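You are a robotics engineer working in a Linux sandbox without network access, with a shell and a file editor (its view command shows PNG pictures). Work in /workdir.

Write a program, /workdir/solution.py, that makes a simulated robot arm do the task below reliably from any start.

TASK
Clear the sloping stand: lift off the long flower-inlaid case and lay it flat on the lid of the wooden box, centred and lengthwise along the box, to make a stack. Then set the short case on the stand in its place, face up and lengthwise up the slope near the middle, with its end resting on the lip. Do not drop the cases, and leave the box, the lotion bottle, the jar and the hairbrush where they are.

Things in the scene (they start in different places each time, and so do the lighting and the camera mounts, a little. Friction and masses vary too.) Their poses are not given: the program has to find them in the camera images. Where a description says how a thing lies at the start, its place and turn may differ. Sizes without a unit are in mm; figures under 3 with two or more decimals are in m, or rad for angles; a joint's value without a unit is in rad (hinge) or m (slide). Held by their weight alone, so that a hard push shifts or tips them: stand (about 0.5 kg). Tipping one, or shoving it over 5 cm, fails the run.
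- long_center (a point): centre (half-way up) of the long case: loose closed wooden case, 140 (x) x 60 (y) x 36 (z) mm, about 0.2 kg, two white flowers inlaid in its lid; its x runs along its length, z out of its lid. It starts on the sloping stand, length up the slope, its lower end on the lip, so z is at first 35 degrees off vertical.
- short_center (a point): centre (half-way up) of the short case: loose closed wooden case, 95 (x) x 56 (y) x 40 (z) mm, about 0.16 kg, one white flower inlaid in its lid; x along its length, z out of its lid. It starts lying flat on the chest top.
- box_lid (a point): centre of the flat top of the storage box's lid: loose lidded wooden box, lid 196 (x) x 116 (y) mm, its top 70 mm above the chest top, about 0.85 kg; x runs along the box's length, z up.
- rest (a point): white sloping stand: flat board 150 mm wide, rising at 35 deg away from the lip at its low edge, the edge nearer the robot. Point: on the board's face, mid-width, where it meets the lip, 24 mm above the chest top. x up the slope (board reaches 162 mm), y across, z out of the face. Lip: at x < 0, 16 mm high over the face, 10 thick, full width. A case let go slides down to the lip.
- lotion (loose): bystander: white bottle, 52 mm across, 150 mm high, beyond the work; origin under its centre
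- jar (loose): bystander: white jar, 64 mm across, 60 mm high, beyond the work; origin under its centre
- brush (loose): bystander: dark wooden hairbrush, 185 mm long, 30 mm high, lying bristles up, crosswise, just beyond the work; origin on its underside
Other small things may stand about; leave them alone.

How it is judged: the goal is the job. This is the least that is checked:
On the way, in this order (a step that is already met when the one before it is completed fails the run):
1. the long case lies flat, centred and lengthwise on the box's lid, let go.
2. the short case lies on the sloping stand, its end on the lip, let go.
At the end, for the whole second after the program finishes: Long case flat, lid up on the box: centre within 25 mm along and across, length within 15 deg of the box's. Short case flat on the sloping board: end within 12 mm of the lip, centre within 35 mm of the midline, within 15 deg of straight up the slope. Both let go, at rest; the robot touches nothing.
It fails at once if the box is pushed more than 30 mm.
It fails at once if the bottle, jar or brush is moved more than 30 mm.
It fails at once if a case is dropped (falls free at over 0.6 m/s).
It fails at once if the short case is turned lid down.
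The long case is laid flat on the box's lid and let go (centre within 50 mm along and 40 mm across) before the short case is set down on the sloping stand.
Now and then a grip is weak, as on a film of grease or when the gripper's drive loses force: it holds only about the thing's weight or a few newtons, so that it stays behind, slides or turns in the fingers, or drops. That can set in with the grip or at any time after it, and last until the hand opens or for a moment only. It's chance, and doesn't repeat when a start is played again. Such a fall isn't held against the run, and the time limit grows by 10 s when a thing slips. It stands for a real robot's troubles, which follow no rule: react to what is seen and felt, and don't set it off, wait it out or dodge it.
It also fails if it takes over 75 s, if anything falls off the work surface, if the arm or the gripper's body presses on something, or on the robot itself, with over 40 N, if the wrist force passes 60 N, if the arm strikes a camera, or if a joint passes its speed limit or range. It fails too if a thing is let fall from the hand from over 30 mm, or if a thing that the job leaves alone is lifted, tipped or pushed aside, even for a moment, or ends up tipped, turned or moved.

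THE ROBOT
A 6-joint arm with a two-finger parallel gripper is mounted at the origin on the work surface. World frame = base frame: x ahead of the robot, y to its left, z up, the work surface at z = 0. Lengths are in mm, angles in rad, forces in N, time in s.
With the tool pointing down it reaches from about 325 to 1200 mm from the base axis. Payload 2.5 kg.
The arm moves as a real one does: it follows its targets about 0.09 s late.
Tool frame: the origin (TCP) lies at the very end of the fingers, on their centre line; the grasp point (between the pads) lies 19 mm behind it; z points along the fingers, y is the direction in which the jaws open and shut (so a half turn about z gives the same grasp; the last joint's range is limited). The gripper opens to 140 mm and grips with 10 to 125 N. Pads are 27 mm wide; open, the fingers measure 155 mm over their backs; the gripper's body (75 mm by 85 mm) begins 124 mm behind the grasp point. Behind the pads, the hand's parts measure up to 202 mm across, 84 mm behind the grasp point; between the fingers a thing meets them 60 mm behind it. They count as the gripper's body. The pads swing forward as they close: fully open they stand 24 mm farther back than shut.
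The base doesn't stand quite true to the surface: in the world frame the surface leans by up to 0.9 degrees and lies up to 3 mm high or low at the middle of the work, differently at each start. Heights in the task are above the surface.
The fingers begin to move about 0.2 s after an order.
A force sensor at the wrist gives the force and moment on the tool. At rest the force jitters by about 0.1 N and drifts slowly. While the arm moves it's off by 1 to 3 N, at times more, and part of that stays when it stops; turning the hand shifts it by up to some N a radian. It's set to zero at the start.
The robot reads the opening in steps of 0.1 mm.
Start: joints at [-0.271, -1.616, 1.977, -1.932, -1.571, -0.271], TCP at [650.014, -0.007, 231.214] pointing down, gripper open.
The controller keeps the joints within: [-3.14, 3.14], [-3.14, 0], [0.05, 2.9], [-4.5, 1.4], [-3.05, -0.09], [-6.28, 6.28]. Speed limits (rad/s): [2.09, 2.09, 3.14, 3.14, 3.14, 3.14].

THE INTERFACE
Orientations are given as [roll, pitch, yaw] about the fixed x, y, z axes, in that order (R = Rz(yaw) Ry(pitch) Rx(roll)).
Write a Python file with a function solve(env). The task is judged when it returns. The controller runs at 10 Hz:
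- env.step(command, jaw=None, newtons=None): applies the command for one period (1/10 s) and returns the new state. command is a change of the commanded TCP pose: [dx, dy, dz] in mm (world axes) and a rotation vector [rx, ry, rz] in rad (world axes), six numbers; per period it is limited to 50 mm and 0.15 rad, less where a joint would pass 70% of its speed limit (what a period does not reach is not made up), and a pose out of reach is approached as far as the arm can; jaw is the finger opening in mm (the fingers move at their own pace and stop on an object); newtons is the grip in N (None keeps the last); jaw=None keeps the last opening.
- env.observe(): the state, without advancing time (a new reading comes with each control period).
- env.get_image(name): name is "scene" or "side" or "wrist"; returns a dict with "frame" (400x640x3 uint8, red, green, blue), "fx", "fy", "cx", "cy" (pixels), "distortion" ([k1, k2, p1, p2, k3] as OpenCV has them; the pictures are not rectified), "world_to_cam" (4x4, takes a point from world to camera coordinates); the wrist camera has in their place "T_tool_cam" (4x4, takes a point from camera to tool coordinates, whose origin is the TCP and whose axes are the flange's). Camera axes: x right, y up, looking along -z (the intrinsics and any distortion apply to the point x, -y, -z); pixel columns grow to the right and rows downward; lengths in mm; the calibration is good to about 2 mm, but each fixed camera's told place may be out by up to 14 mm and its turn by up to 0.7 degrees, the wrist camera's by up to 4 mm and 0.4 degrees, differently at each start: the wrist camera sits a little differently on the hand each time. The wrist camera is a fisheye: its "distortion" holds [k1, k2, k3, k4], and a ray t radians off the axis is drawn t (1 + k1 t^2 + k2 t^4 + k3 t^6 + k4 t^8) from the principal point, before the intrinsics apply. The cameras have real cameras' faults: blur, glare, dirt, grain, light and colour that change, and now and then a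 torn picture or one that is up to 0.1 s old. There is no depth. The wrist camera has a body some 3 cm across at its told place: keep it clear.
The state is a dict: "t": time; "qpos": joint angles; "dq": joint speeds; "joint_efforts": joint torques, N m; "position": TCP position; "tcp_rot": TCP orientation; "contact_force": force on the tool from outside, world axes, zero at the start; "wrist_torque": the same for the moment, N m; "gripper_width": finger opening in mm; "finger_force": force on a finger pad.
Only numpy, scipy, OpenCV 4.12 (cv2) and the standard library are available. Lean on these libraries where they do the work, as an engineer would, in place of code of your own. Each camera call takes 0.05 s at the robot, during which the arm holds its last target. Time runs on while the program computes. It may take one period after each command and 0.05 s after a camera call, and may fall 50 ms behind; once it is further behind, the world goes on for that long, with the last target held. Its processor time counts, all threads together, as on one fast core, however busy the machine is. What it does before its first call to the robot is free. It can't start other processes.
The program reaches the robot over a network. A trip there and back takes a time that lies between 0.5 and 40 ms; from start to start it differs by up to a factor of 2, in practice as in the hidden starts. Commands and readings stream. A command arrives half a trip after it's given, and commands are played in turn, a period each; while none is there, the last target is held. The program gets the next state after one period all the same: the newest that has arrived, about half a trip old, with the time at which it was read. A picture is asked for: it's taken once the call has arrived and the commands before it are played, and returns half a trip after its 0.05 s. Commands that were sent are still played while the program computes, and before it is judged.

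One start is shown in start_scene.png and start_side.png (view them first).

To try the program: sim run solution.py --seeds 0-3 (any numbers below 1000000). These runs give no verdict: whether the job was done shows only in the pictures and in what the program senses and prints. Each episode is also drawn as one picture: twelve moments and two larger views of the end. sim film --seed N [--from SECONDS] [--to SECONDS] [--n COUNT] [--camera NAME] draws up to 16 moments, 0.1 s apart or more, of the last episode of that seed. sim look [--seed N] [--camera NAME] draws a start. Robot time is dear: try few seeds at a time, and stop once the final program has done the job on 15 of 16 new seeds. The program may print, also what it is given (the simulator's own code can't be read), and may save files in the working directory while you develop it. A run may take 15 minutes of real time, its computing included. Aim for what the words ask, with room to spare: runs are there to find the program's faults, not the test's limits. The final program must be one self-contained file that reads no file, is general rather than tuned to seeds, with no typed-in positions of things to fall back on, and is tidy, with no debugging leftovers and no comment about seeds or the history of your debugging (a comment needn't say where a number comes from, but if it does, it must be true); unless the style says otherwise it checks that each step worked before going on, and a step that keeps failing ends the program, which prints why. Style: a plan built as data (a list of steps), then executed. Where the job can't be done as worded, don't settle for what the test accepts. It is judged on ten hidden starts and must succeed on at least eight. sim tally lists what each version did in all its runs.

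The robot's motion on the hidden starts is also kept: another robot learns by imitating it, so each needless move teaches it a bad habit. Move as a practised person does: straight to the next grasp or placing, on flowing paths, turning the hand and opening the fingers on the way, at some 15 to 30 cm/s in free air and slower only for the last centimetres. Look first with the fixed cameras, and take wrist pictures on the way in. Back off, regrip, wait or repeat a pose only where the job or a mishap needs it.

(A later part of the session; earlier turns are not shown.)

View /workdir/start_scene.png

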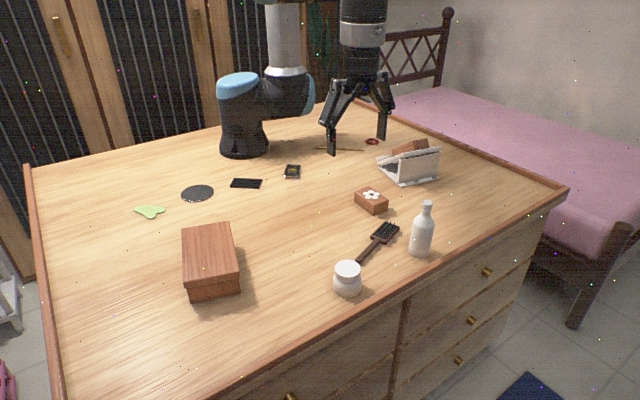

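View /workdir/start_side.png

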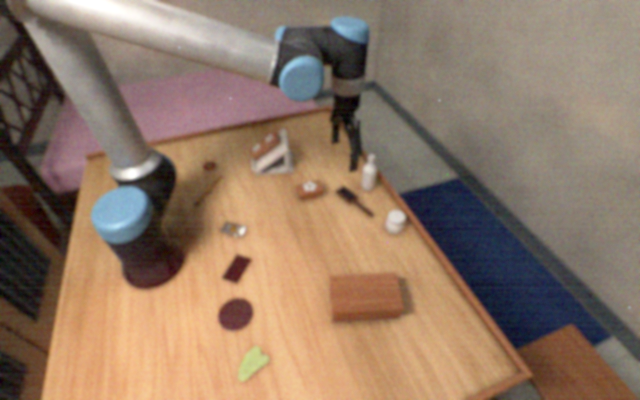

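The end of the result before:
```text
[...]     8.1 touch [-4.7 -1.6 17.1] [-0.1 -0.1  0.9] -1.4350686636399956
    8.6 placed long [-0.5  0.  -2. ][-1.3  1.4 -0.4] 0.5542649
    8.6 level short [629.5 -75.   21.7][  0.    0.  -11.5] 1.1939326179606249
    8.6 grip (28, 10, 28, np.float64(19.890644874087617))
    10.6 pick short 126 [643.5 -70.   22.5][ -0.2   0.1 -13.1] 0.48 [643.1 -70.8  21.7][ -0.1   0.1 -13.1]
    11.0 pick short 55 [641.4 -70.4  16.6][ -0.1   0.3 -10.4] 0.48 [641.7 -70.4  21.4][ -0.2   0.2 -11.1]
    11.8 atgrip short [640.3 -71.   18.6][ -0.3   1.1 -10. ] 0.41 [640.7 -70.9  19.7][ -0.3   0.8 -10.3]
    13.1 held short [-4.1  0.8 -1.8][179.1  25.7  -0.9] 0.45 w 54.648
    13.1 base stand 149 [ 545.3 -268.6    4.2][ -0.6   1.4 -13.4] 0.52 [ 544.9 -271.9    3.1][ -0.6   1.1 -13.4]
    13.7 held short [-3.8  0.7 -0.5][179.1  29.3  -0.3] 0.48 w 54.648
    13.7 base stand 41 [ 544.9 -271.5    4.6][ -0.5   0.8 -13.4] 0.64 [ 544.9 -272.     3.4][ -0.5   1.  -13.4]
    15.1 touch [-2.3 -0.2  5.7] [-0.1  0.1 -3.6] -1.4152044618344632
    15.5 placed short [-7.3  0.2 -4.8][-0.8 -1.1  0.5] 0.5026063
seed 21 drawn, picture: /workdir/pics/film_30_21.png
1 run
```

View /workdir/pics/film_30_21.png

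```bash
cd /workdir; cat > dev/tr.py <<'E'
import sys,pickle,numpy as np,cv2
np.set_printoptions(precision=1,suppress=True,linewidth=200,floatmode='fixed')
L=pickle.load(open(f'/workdir/data/run_{sys.argv[1]}.pkl','rb')); a,b=map(float,sys.argv[2:4]); ims=[]
for e in L:
    s=e[1]
    if a<=s['t']<=b:
        if e[0]=='step': print(f"{s['t']:.2f}",s['position'],'v',round(np.linalg.norm(e[2][:3])*10),'F',s['contact_force'],'M',s['wrist_torque']*10,f"w {s['gripper_width']:.1f} ff {s['finger_force']:.1f}",e[3],f"q3 {s['qpos'][2]:.2f}")
        if e[0]=='img':
            print('  img',e[2]); f=e[3]['frame'][...,::-1]; f=(255*(f/np.percentile(f,99.5))**.8).clip(0,255).astype('u1'); cv2.putText(f,f"{s['t']:.1f}",(5,20),0,.7,(0,255,0),2); ims.append(f)
if ims:
    ims+= [ims[0]*0]*(-len(ims)%3)
    cv2.imwrite('/workdir/pics/z.png',np.vstack([np.hstack(ims[i:i+3]) for i in range(0,len(ims),3)]))
E
python3 dev/tr.py 15 2 16
```

View /workdir/pics/z.png

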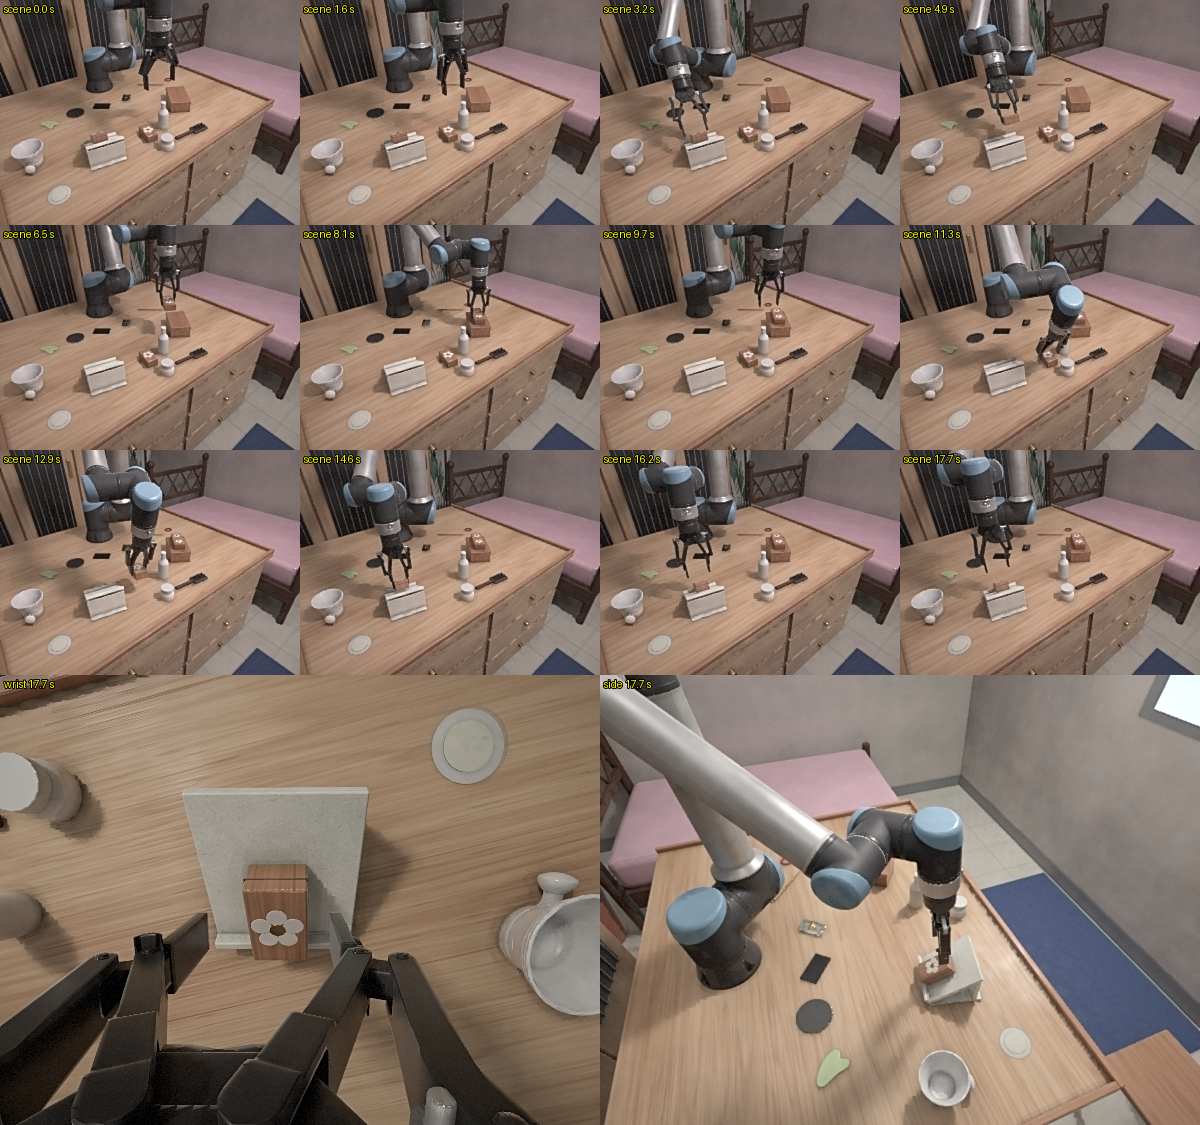

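```text
2.08 [ 580.8 -121.9  195.2] v 255 F [-0.7  1.4  1.5] M [0.9 4.5 0.1] w 88.0 ff 0.0 88.0 q3 2.26
2.18 [ 568.6 -143.3  188.5] v 255 F [-0.2  1.0 -0.4] M [ 1.3  6.1 -0.0] w 88.0 ff 0.0 88.0 q3 2.32
2.28 [ 556.3 -164.7  181.7] v 255 F [-0.2 -0.9 -0.6] M [1.8 7.5 0.2] w 88.0 ff 0.0 88.0 q3 2.38
2.38 [ 544.0 -186.0  174.9] v 255 F [ 0.1 -0.0 -0.4] M [2.3 8.9 0.0] w 88.0 ff 0.0 88.0 q3 2.44
2.48 [ 531.7 -207.3  168.0] v 255 F [0.7 0.1 0.7] M [ 2.7 10.2  0.2] w 88.0 ff 0.0 88.0 q3 2.49
  img wrist
2.66 [ 516.9 -232.6  159.7] v 255 F [2.1 1.6 2.7] M [5.3 7.4 1.8] w 88.0 ff 0.0 88.0 q3 2.55
  img wrist
2.83 [ 504.7 -252.9  152.5] v 201 F [2.5 1.2 1.7] M [4.4 8.0 1.4] w 88.0 ff 0.0 88.0 q3 2.59
2.93 [ 494.5 -263.4  145.3] v 189 F [-0.4  0.3  0.7] M [ 4.1 13.5  0.5] w 88.0 ff 0.0 88.0 q3 2.62
3.03 [ 484.2 -276.2  137.1] v 145 F [-0.8 -1.6  0.7] M [ 3.1 14.1 -0.4] w 88.0 ff 0.0 88.0 q3 2.64
  img wrist
3.22 [ 475.9 -288.7  127.7] v 116 F [0.1 0.7 1.9] M [ 3.5 11.8  0.4] w 88.0 ff 0.0 88.0 q3 2.66
3.32 [ 474.7 -292.3  119.0] v 135 F [-0.3 -1.0  1.8] M [ 2.6 13.0 -0.4] w 88.0 ff 0.0 88.0 q3 2.67
3.42 [ 474.5 -293.3  106.5] v 115 F [ 0.4 -0.1  0.5] M [ 3.5 13.5  0.0] w 88.0 ff 0.0 88.0 q3 2.68
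3.52 [ 474.5 -293.2   94.8] v 86 F [ 0.1 -0.5 -0.1] M [ 3.7 13.7  0.1] w 88.0 ff 0.0 88.0 q3 2.69
3.62 [ 474.6 -293.2   85.9] v 65 F [-0.4  0.7  0.3] M [ 3.6 13.8  0.2] w 88.0 ff 0.0 88.0 q3 2.70
3.72 [ 474.6 -293.2   79.0] v 50 F [-0.8  0.5  0.8] M [ 3.5 13.4  0.2] w 88.0 ff 0.0 88.0 q3 2.71
3.82 [ 474.6 -293.2   73.9] v 37 F [-0.2  0.2  0.3] M [ 3.4 13.5 -0.0] w 88.0 ff 0.0 88.0 q3 2.71
3.92 [ 474.6 -293.2   70.0] v 29 F [-0.1 -0.0  1.0] M [ 3.4 13.3  0.1] w 88.0 ff 0.0 88.0 q3 2.72
4.02 [ 474.6 -293.2   67.2] v 0 F [-0.2 -0.3  0.6] M [ 3.6 13.5  0.1] w 88.0 ff 0.0 0 q3 2.72
  img wrist
4.20 [ 474.6 -293.2   66.7] v 0 F [ 0.1 -0.3  0.4] M [ 3.4 13.1  0.2] w 76.0 ff 0.0 None q3 2.72
4.30 [ 474.8 -293.6   67.1] v 0 F [-0.0 -1.2  3.8] M [ 0.3  6.4 -1.3] w 58.5 ff 40.5 None q3 2.72
4.40 [ 474.8 -293.6   67.1] v 0 F [ 0.9 -0.9  3.9] M [ 1.1  5.1 -0.6] w 58.5 ff 40.5 None q3 2.72
4.50 [ 474.7 -293.3   67.4] v 52 F [ 0.4 -0.5 -2.1] M [ 4.5 17.0  0.1] w 58.5 ff 40.2 None q3 2.72
4.60 [ 474.5 -293.0   71.5] v 85 F [ 0.1 -0.5 -1.7] M [ 4.7 17.7  0.1] w 58.5 ff 40.2 None q3 2.72
4.70 [ 474.5 -292.9   79.8] v 133 F [ 1.0 -0.2 -2.0] M [ 4.4 17.7  0.0] w 58.5 ff 40.2 None q3 2.71
4.80 [ 474.6 -291.6   92.0] v 143 F [ 1.3 -1.1 -1.3] M [ 2.5 16.9 -1.1] w 58.5 ff 40.2 None q3 2.70
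4.90 [ 475.1 -284.2  104.1] v 194 F [ 0.8 -2.8 -0.3] M [ 1.5 16.2 -1.8] w 58.5 ff 40.2 None q3 2.69
5.00 [ 475.9 -268.2  113.4] v 248 F [ 0.4 -1.5 -0.2] M [ 2.3 16.3 -1.3] w 58.5 ff 40.2 None q3 2.69
5.10 [ 477.0 -245.3  119.7] v 258 F [-0.7 -1.4  0.1] M [ 3.8 16.3 -0.2] w 58.5 ff 40.2 None q3 2.69
5.20 [ 478.1 -220.0  123.7] v 258 F [ 0.6 -0.0 -1.4] M [ 4.3 15.8  0.2] w 58.5 ff 40.2 None q3 2.69
5.30 [ 479.3 -194.3  126.4] v 258 F [ 0.8 -0.3 -1.0] M [ 4.0 15.5  0.2] w 58.5 ff 40.2 None q3 2.69
5.40 [ 480.5 -168.6  128.3] v 258 F [ 1.1 -0.6  0.2] M [ 3.8 14.7  0.2] w 58.5 ff 40.2 None q3 2.68
5.50 [ 481.6 -142.8  129.7] v 258 F [ 0.1 -0.1 -1.0] M [ 3.5 14.0  0.1] w 58.5 ff 40.2 None q3 2.67
5.60 [ 482.8 -117.0  130.7] v 258 F [ 0.5 -1.5 -3.8] M [ 3.3 13.2 -0.0] w 58.5 ff 40.2 None q3 2.65
5.70 [483.9 -91.2 131.5] v 258 F [ 0.4 -0.6 -1.3] M [ 3.1 12.2  0.1] w 58.5 ff 40.2 None q3 2.63
5.80 [485.1 -65.4 132.1] v 258 F [ 0.1 -0.3 -1.0] M [ 2.8 11.1  0.0] w 58.5 ff 40.2 None q3 2.61
5.90 [486.3 -39.7 132.5] v 258 F [ 0.2  0.3 -2.2] M [ 2.3 10.0  0.0] w 58.5 ff 40.2 None q3 2.58
6.00 [487.5 -13.9 132.8] v 258 F [-1.0  1.2 -2.1] M [ 1.9  8.8 -0.1] w 58.5 ff 40.2 None q3 2.56
6.10 [488.7  11.9 132.9] v 258 F [-0.3 -0.0 -2.2] M [1.8 7.7 0.0] w 58.5 ff 40.2 None q3 2.53
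6.20 [489.9  37.7 132.8] v 258 F [ 0.0 -0.1 -0.4] M [ 1.4  6.6 -0.1] w 58.5 ff 40.2 None q3 2.49
6.30 [491.0  63.5 132.7] v 258 F [ 0.1 -0.7 -0.6] M [1.2 5.5 0.0] w 58.5 ff 40.2 None q3 2.46
6.40 [492.2  89.3 132.4] v 258 F [ 1.1 -1.7 -1.7] M [ 0.9  4.3 -0.0] w 58.5 ff 40.2 None q3 2.43
6.50 [493.4 115.0 131.9] v 258 F [ 0.8 -0.9 -2.4] M [ 0.6  3.4 -0.1] w 58.5 ff 40.2 None q3 2.40
6.60 [494.6 140.8 131.2] v 258 F [ 0.4 -0.2 -1.3] M [ 0.6  2.5 -0.1] w 58.5 ff 40.2 None q3 2.37
  img wrist
6.78 [495.8 171.4 129.9] v 252 F [-1.8 -2.8 -1.6] M [-4.8  2.9 -0.4] w 58.5 ff 40.3 None q3 2.34
6.88 [496.3 192.1 127.9] v 251 F [ 0.0 -0.6 -1.3] M [-0.9  0.9 -0.1] w 58.5 ff 40.3 None q3 2.31
6.97 [497.2 216.1 125.6] v 206 F [-0.3  1.6 -1.3] M [ 1.1 -0.0 -0.1] w 58.5 ff 40.3 None q3 2.29
7.08 [498.0 236.8 122.8] v 157 F [ 0.2  0.9 -0.8] M [ 1.7 -0.2 -0.2] w 58.5 ff 40.3 None q3 2.27
  img wrist
7.25 [498.6 255.6 118.4] v 114 F [ 0.4 -1.3 -0.5] M [-1.5  0.1 -0.0] w 58.5 ff 40.3 None q3 2.26
7.35 [499.4 263.1 113.7] v 84 F [ 0.9  1.0 -1.0] M [ 1.4 -0.2  0.0] w 58.5 ff 40.3 None q3 2.26
7.45 [499.6 266.4 106.3] v 69 F [ 0.2  0.5 -1.4] M [ 0.3  0.0 -0.0] w 58.5 ff 40.3 None q3 2.27
7.55 [499.6 266.9  99.3] v 52 F [-0.2 -0.1 -1.1] M [-0.6  0.1  0.1] w 58.5 ff 40.3 None q3 2.28
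7.65 [499.6 266.9  93.8] v 40 F [-0.2 -0.5 -1.6] M [-0.7  0.1 -0.1] w 58.5 ff 40.3 None q3 2.28
7.75 [499.6 266.9  89.7] v 30 F [ 0.1  0.1 -1.7] M [-0.6  0.1 -0.1] w 58.5 ff 40.3 None q3 2.29
7.85 [499.6 266.9  86.6] v 23 F [ 0.7 -1.0 -1.2] M [-0.6  0.1 -0.1] w 58.5 ff 40.3 None q3 2.29
7.95 [499.6 266.9  84.2] v 17 F [ 0.1 -0.5 -1.9] M [-0.5  0.1 -0.1] w 58.5 ff 40.3 None q3 2.29
8.05 [499.6 266.9  82.4] v 15 F [-0.2  0.1 -1.4] M [-0.6 -0.0 -0.0] w 58.5 ff 40.3 None q3 2.29
8.15 [499.6 266.9  80.9] v 15 F [-0.1 -0.0 -1.3] M [-0.6  0.0 -0.1] w 58.5 ff 40.3 None q3 2.30
8.25 [500.6 267.1  80.3] v 15 F [-6.0 -1.1 26.7] M [-9.6 21.1 -0.4] w 58.5 ff 42.6 None q3 2.30
8.35 [501.7 267.2  80.3] v 26 F [-6.1 -0.8 28.6] M [-9.7 22.2 -0.3] w 58.5 ff 42.8 86.476 q3 2.30
8.45 [501.2 267.2  80.6] v 0 F [ 0.9 -0.3  2.9] M [-1.1 -1.6  0.0] w 58.5 ff 40.6 None q3 2.30
8.55 [500.7 267.1  80.4] v 0 F [ 0.2 -0.4  0.4] M [-0.6  0.4 -0.0] w 74.6 ff 0.0 None q3 2.30
8.65 [500.6 267.1  80.4] v 0 F [ 0.1 -0.1  0.4] M [-0.6  0.1 -0.0] w 86.5 ff 0.0 None q3 2.30
  img wrist
8.82 [500.5 267.0  80.9] v 52 F [-0.0  0.0 -0.8] M [-0.6  0.2 -0.0] w 86.5 ff 0.0 84.0 q3 2.30
8.93 [500.4 267.0  85.4] v 85 F [-0.1 -0.4 -0.6] M [-0.6  0.1 -0.1] w 86.5 ff 0.0 84.0 q3 2.29
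9.03 [500.4 267.0  93.7] v 135 F [ 0.5 -0.0 -1.0] M [-0.6  0.3  0.1] w 84.0 ff 0.0 84.0 q3 2.28
9.12 [500.6 267.0 106.0] v 118 F [0.4 0.1 0.0] M [-0.4  0.2  0.0] w 84.0 ff 0.0 84.0 q3 2.27
9.22 [500.8 265.6 117.6] v 102 F [-0.2  0.9  1.1] M [ 1.2 -0.0  0.1] w 84.0 ff 0.0 84.0 q3 2.26
9.32 [500.4 258.5 125.0] v 160 F [0.6 1.0 0.7] M [1.6 0.2 0.0] w 84.0 ff 0.0 84.0 q3 2.25
9.43 [499.5 243.7 128.1] v 220 F [-0.4  2.1  0.5] M [ 1.2  0.2 -0.0] w 84.0 ff 0.0 84.0 q3 2.26
9.53 [498.3 222.7 127.7] v 257 F [-0.7  1.2  1.0] M [ 0.4  0.2 -0.0] w 84.0 ff 0.0 84.0 q3 2.27
9.62 [496.9 197.9 125.0] v 258 F [-1.7  0.1  0.2] M [-0.3 -0.4  0.0] w 84.0 ff 0.0 84.0 q3 2.27
9.72 [495.5 172.5 121.1] v 258 F [-0.2 -0.0  0.6] M [-0.6 -1.1  0.1] w 84.0 ff 0.0 84.0 q3 2.28
9.82 [494.0 147.1 116.4] v 258 F [ 1.2 -0.3  0.6] M [-0.5 -1.8  0.0] w 84.0 ff 0.0 84.0 q3 2.28
9.93 [492.6 121.9 111.3] v 258 F [-0.0  1.0  0.9] M [-0.4 -2.5 -0.1] w 84.0 ff 0.0 84.0 q3 2.28
10.03 [491.1  96.6 106.0] v 258 F [1.4 0.6 0.4] M [-0.4 -3.3 -0.1] w 84.0 ff 0.0 84.0 q3 2.27
10.12 [489.7  71.5 100.3] v 258 F [-0.9 -0.7  0.5] M [-0.4 -4.1 -0.1] w 84.0 ff 0.0 84.0 q3 2.27
10.22 [488.3  46.4  94.4] v 258 F [-0.4 -0.5  0.9] M [-0.3 -4.9 -0.1] w 84.0 ff 0.0 84.0 q3 2.26
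  img wrist
10.40 [486.4  16.5  86.9] v 272 F [-1.4  3.6  0.4] M [ 4.4 -4.7 -1.0] w 84.0 ff 0.0 84.0 q3 2.25
10.50 [485.1  -4.7  81.6] v 227 F [ 0.2 -0.2  0.8] M [-0.6 -6.0  0.0] w 84.0 ff 0.0 84.0 q3 2.25
10.60 [483.8 -26.0  74.8] v 164 F [-0.1 -0.7  0.9] M [-2.0 -6.2  0.3] w 84.0 ff 0.0 84.0 q3 2.25
  img wrist
10.78 [482.5 -43.9  65.9] v 105 F [0.1 0.6 1.2] M [ 0.1 -6.1 -0.1] w 84.0 ff 0.0 84.0 q3 2.26
10.88 [482.4 -48.0  58.1] v 129 F [ 0.3 -1.0  0.6] M [-1.3 -5.9  0.1] w 84.0 ff 0.0 84.0 q3 2.27
10.98 [482.2 -48.9  46.3] v 116 F [-0.2  1.0 -1.1] M [-0.3 -5.9  0.0] w 84.0 ff 0.0 84.0 q3 2.28
11.08 [482.1 -48.9  34.8] v 87 F [-0.4  0.4 -0.4] M [-0.4 -6.1 -0.1] w 84.0 ff 0.0 84.0 q3 2.29
11.18 [481.9 -48.9  25.7] v 66 F [-0.2  0.3 -0.3] M [-0.0 -6.0  0.0] w 84.0 ff 0.0 84.0 q3 2.30
11.28 [481.9 -48.8  18.8] v 51 F [0.1 0.3 0.1] M [-0.2 -6.1 -0.0] w 84.0 ff 0.0 84.0 q3 2.31
11.38 [481.9 -48.8  13.5] v 38 F [ 0.4 -0.7 -0.7] M [-0.2 -6.0 -0.0] w 84.0 ff 0.0 84.0 q3 2.31
11.48 [481.9 -48.8   9.6] v 29 F [-0.1 -0.2 -0.2] M [-0.2 -6.0  0.0] w 84.0 ff 0.0 84.0 q3 2.31
11.58 [481.9 -48.8   6.8] v 0 F [ 0.2 -0.1 -0.0] M [-0.3 -6.0 -0.2] w 84.0 ff 0.0 0 q3 2.32
  img wrist
11.77 [482.0 -48.9   6.2] v 0 F [-0.1 -0.0  0.1] M [-0.3 -6.0 -0.0] w 72.1 ff 0.0 None q3 2.32
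11.87 [482.4 -49.1   6.5] v 0 F [ 0.6 -0.7  4.8] M [ 0.4 -4.8 -0.0] w 54.6 ff 40.5 None q3 2.32
11.97 [482.4 -49.1   6.5] v 0 F [ 0.4 -0.7  4.8] M [-1.2 -3.1  0.6] w 54.6 ff 40.5 None q3 2.32
12.07 [482.0 -48.9   6.9] v 49 F [-0.6  0.5 -2.9] M [-0.0 -7.7 -0.2] w 54.6 ff 40.1 None q3 2.32
12.17 [481.7 -48.7  11.0] v 80 F [-0.4 -0.5 -2.8] M [-0.1 -7.7 -0.1] w 54.6 ff 40.1 None q3 2.31
12.27 [481.7 -48.8  18.8] v 127 F [ 0.3  0.4 -3.0] M [-0.1 -7.8 -0.2] w 54.6 ff 40.1 None q3 2.31
12.37 [481.7 -50.0  30.6] v 156 F [ 0.5  1.0 -2.3] M [ 1.5 -8.2 -0.4] w 54.6 ff 40.1 None q3 2.30
12.47 [481.2 -56.5  44.3] v 199 F [ 0.9  1.5 -1.5] M [ 2.6 -8.2 -0.8] w 54.6 ff 40.0 None q3 2.29
12.57 [479.9 -71.0  56.7] v 245 F [ 1.2  1.2 -0.4] M [ 2.1 -7.7 -0.5] w 54.6 ff 40.0 None q3 2.30
12.67 [477.7 -92.0  66.8] v 249 F [ 1.0  1.4 -1.9] M [ 0.5 -5.9 -0.1] w 54.6 ff 40.0 None q3 2.31
12.77 [ 475.0 -115.3   74.4] v 249 F [ 0.7  1.2 -1.8] M [ 0.2 -3.9 -0.1] w 54.6 ff 40.0 None q3 2.34
12.87 [ 472.3 -139.3   80.4] v 249 F [ 1.5  1.2 -2.6] M [ 0.2 -1.7  0.1] w 54.6 ff 40.0 None q3 2.38
12.97 [ 469.5 -163.4   85.6] v 249 F [ 0.6 -1.0 -2.4] M [ 0.8  0.7 -0.0] w 54.6 ff 40.0 None q3 2.41
  img wrist
13.14 [ 466.0 -192.4   91.0] v 246 F [ 3.2  2.6 -1.5] M [ 5.4 -0.1  0.6] w 54.6 ff 40.1 None q3 2.46
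13.24 [ 464.6 -212.2   94.1] v 248 F [ 0.4 -0.3 -0.6] M [2.9 6.4 0.2] w 54.6 ff 40.1 None q3 2.50
13.34 [ 461.9 -235.9   97.0] v 235 F [-0.4 -1.5 -0.9] M [ 2.3  9.2 -0.1] w 54.6 ff 40.1 None q3 2.53
13.44 [ 459.3 -258.8   98.8] v 184 F [-0.9 -1.6 -1.8] M [ 1.6 10.7 -0.5] w 54.6 ff 40.1 None q3 2.55
13.54 [ 457.2 -277.8   98.5] v 140 F [-1.1 -1.1 -2.0] M [ 1.5 11.1 -0.6] w 54.6 ff 40.1 None q3 2.56
  img wrist
13.72 [ 455.2 -294.3   94.8] v 98 F [ 0.9  0.6 -1.4] M [ 4.1 10.0  0.6] w 54.6 ff 40.1 None q3 2.56
13.82 [ 454.7 -299.8   89.6] v 80 F [ 0.4 -1.4 -0.2] M [ 1.2 11.0 -0.7] w 54.6 ff 40.1 None q3 2.57
13.92 [ 454.3 -301.7   82.1] v 63 F [-0.4  0.2 -1.2] M [ 2.3 11.4 -0.1] w 54.6 ff 40.1 None q3 2.57
14.02 [ 454.2 -301.8   75.6] v 48 F [ 0.2 -0.1 -1.5] M [ 2.9 11.3  0.1] w 54.6 ff 40.1 None q3 2.58
14.12 [ 454.2 -301.7   70.6] v 37 F [ 0.3 -0.2 -1.7] M [ 2.8 11.2  0.2] w 54.6 ff 40.1 None q3 2.59
14.22 [ 454.2 -301.7   66.8] v 28 F [ 0.6 -0.7 -1.1] M [ 2.8 11.2  0.0] w 54.6 ff 40.1 None q3 2.59
14.32 [ 454.2 -301.7   63.9] v 22 F [ 0.8 -0.6 -1.3] M [ 2.9 11.1  0.0] w 54.6 ff 40.1 None q3 2.59
14.42 [ 454.2 -301.7   61.6] v 17 F [ 0.5 -0.2 -1.1] M [ 2.7 11.2  0.1] w 54.6 ff 40.1 None q3 2.59
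14.52 [ 454.2 -301.8   59.9] v 15 F [ 0.3 -0.3 -0.7] M [ 2.8 11.2 -0.0] w 54.6 ff 40.1 None q3 2.60
14.62 [ 454.2 -301.8   58.4] v 15 F [ 0.4 -0.3 -1.2] M [ 2.8 11.1  0.1] w 54.6 ff 40.1 None q3 2.60
14.72 [ 454.2 -301.8   56.9] v 15 F [ 0.4 -0.3 -1.0] M [ 2.9 11.1  0.1] w 54.6 ff 40.1 None q3 2.60
14.82 [ 454.3 -302.0   55.6] v 15 F [-0.6 -0.1  2.2] M [ 2.3 12.7 -0.3] w 54.6 ff 40.4 None q3 2.60
14.92 [ 454.2 -301.9   54.4] v 16 F [-0.9 -0.5  0.3] M [ 2.3 13.3 -0.4] w 54.6 ff 40.3 82.648 q3 2.60
15.02 [ 454.2 -301.8   55.1] v 0 F [ 0.4 -0.4 -0.6] M [ 2.8 10.9  0.1] w 54.6 ff 40.1 None q3 2.60
15.12 [ 454.3 -301.9   55.5] v 0 F [ 0.4 -0.3  1.0] M [ 2.1  8.8 -0.0] w 70.8 ff 0.0 None q3 2.60
15.22 [ 454.3 -302.0   55.6] v 0 F [ 0.4 -0.3  0.5] M [2.2 8.8 0.0] w 82.6 ff 0.0 None q3 2.60
  img wrist
15.39 [ 454.2 -301.9   55.8] v 27 F [ 0.5 -0.3  0.5] M [ 2.3  9.1 -0.0] w 82.6 ff 0.0 None q3 2.60
15.49 [ 454.2 -301.8   58.5] v 78 F [ 0.1 -0.5 -0.1] M [ 2.4  9.3 -0.0] w 82.6 ff 0.0 None q3 2.60
15.59 [ 454.2 -301.8   65.7] v 120 F [ 0.1 -0.3  0.4] M [2.4 9.4 0.0] w 82.6 ff 0.0 None q3 2.59
15.69 [ 454.2 -301.9   77.1] v 147 F [ 0.0 -0.1 -0.8] M [2.2 9.3 0.2] w 82.6 ff 0.0 None q3 2.58
15.79 [ 454.3 -302.0   91.4] v 156 F [0.1 0.5 0.5] M [2.2 9.0 0.1] w 82.6 ff 0.0 None q3 2.56
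15.89 [ 454.3 -302.1  106.7] v 147 F [0.7 0.7 1.0] M [2.1 8.8 0.0] w 82.6 ff 0.0 None q3 2.54
15.99 [ 454.4 -302.1  121.4] v 120 F [-0.7 -1.9  2.1] M [ 2.0  8.4 -0.0] w 82.6 ff 0.0 None q3 2.53
```

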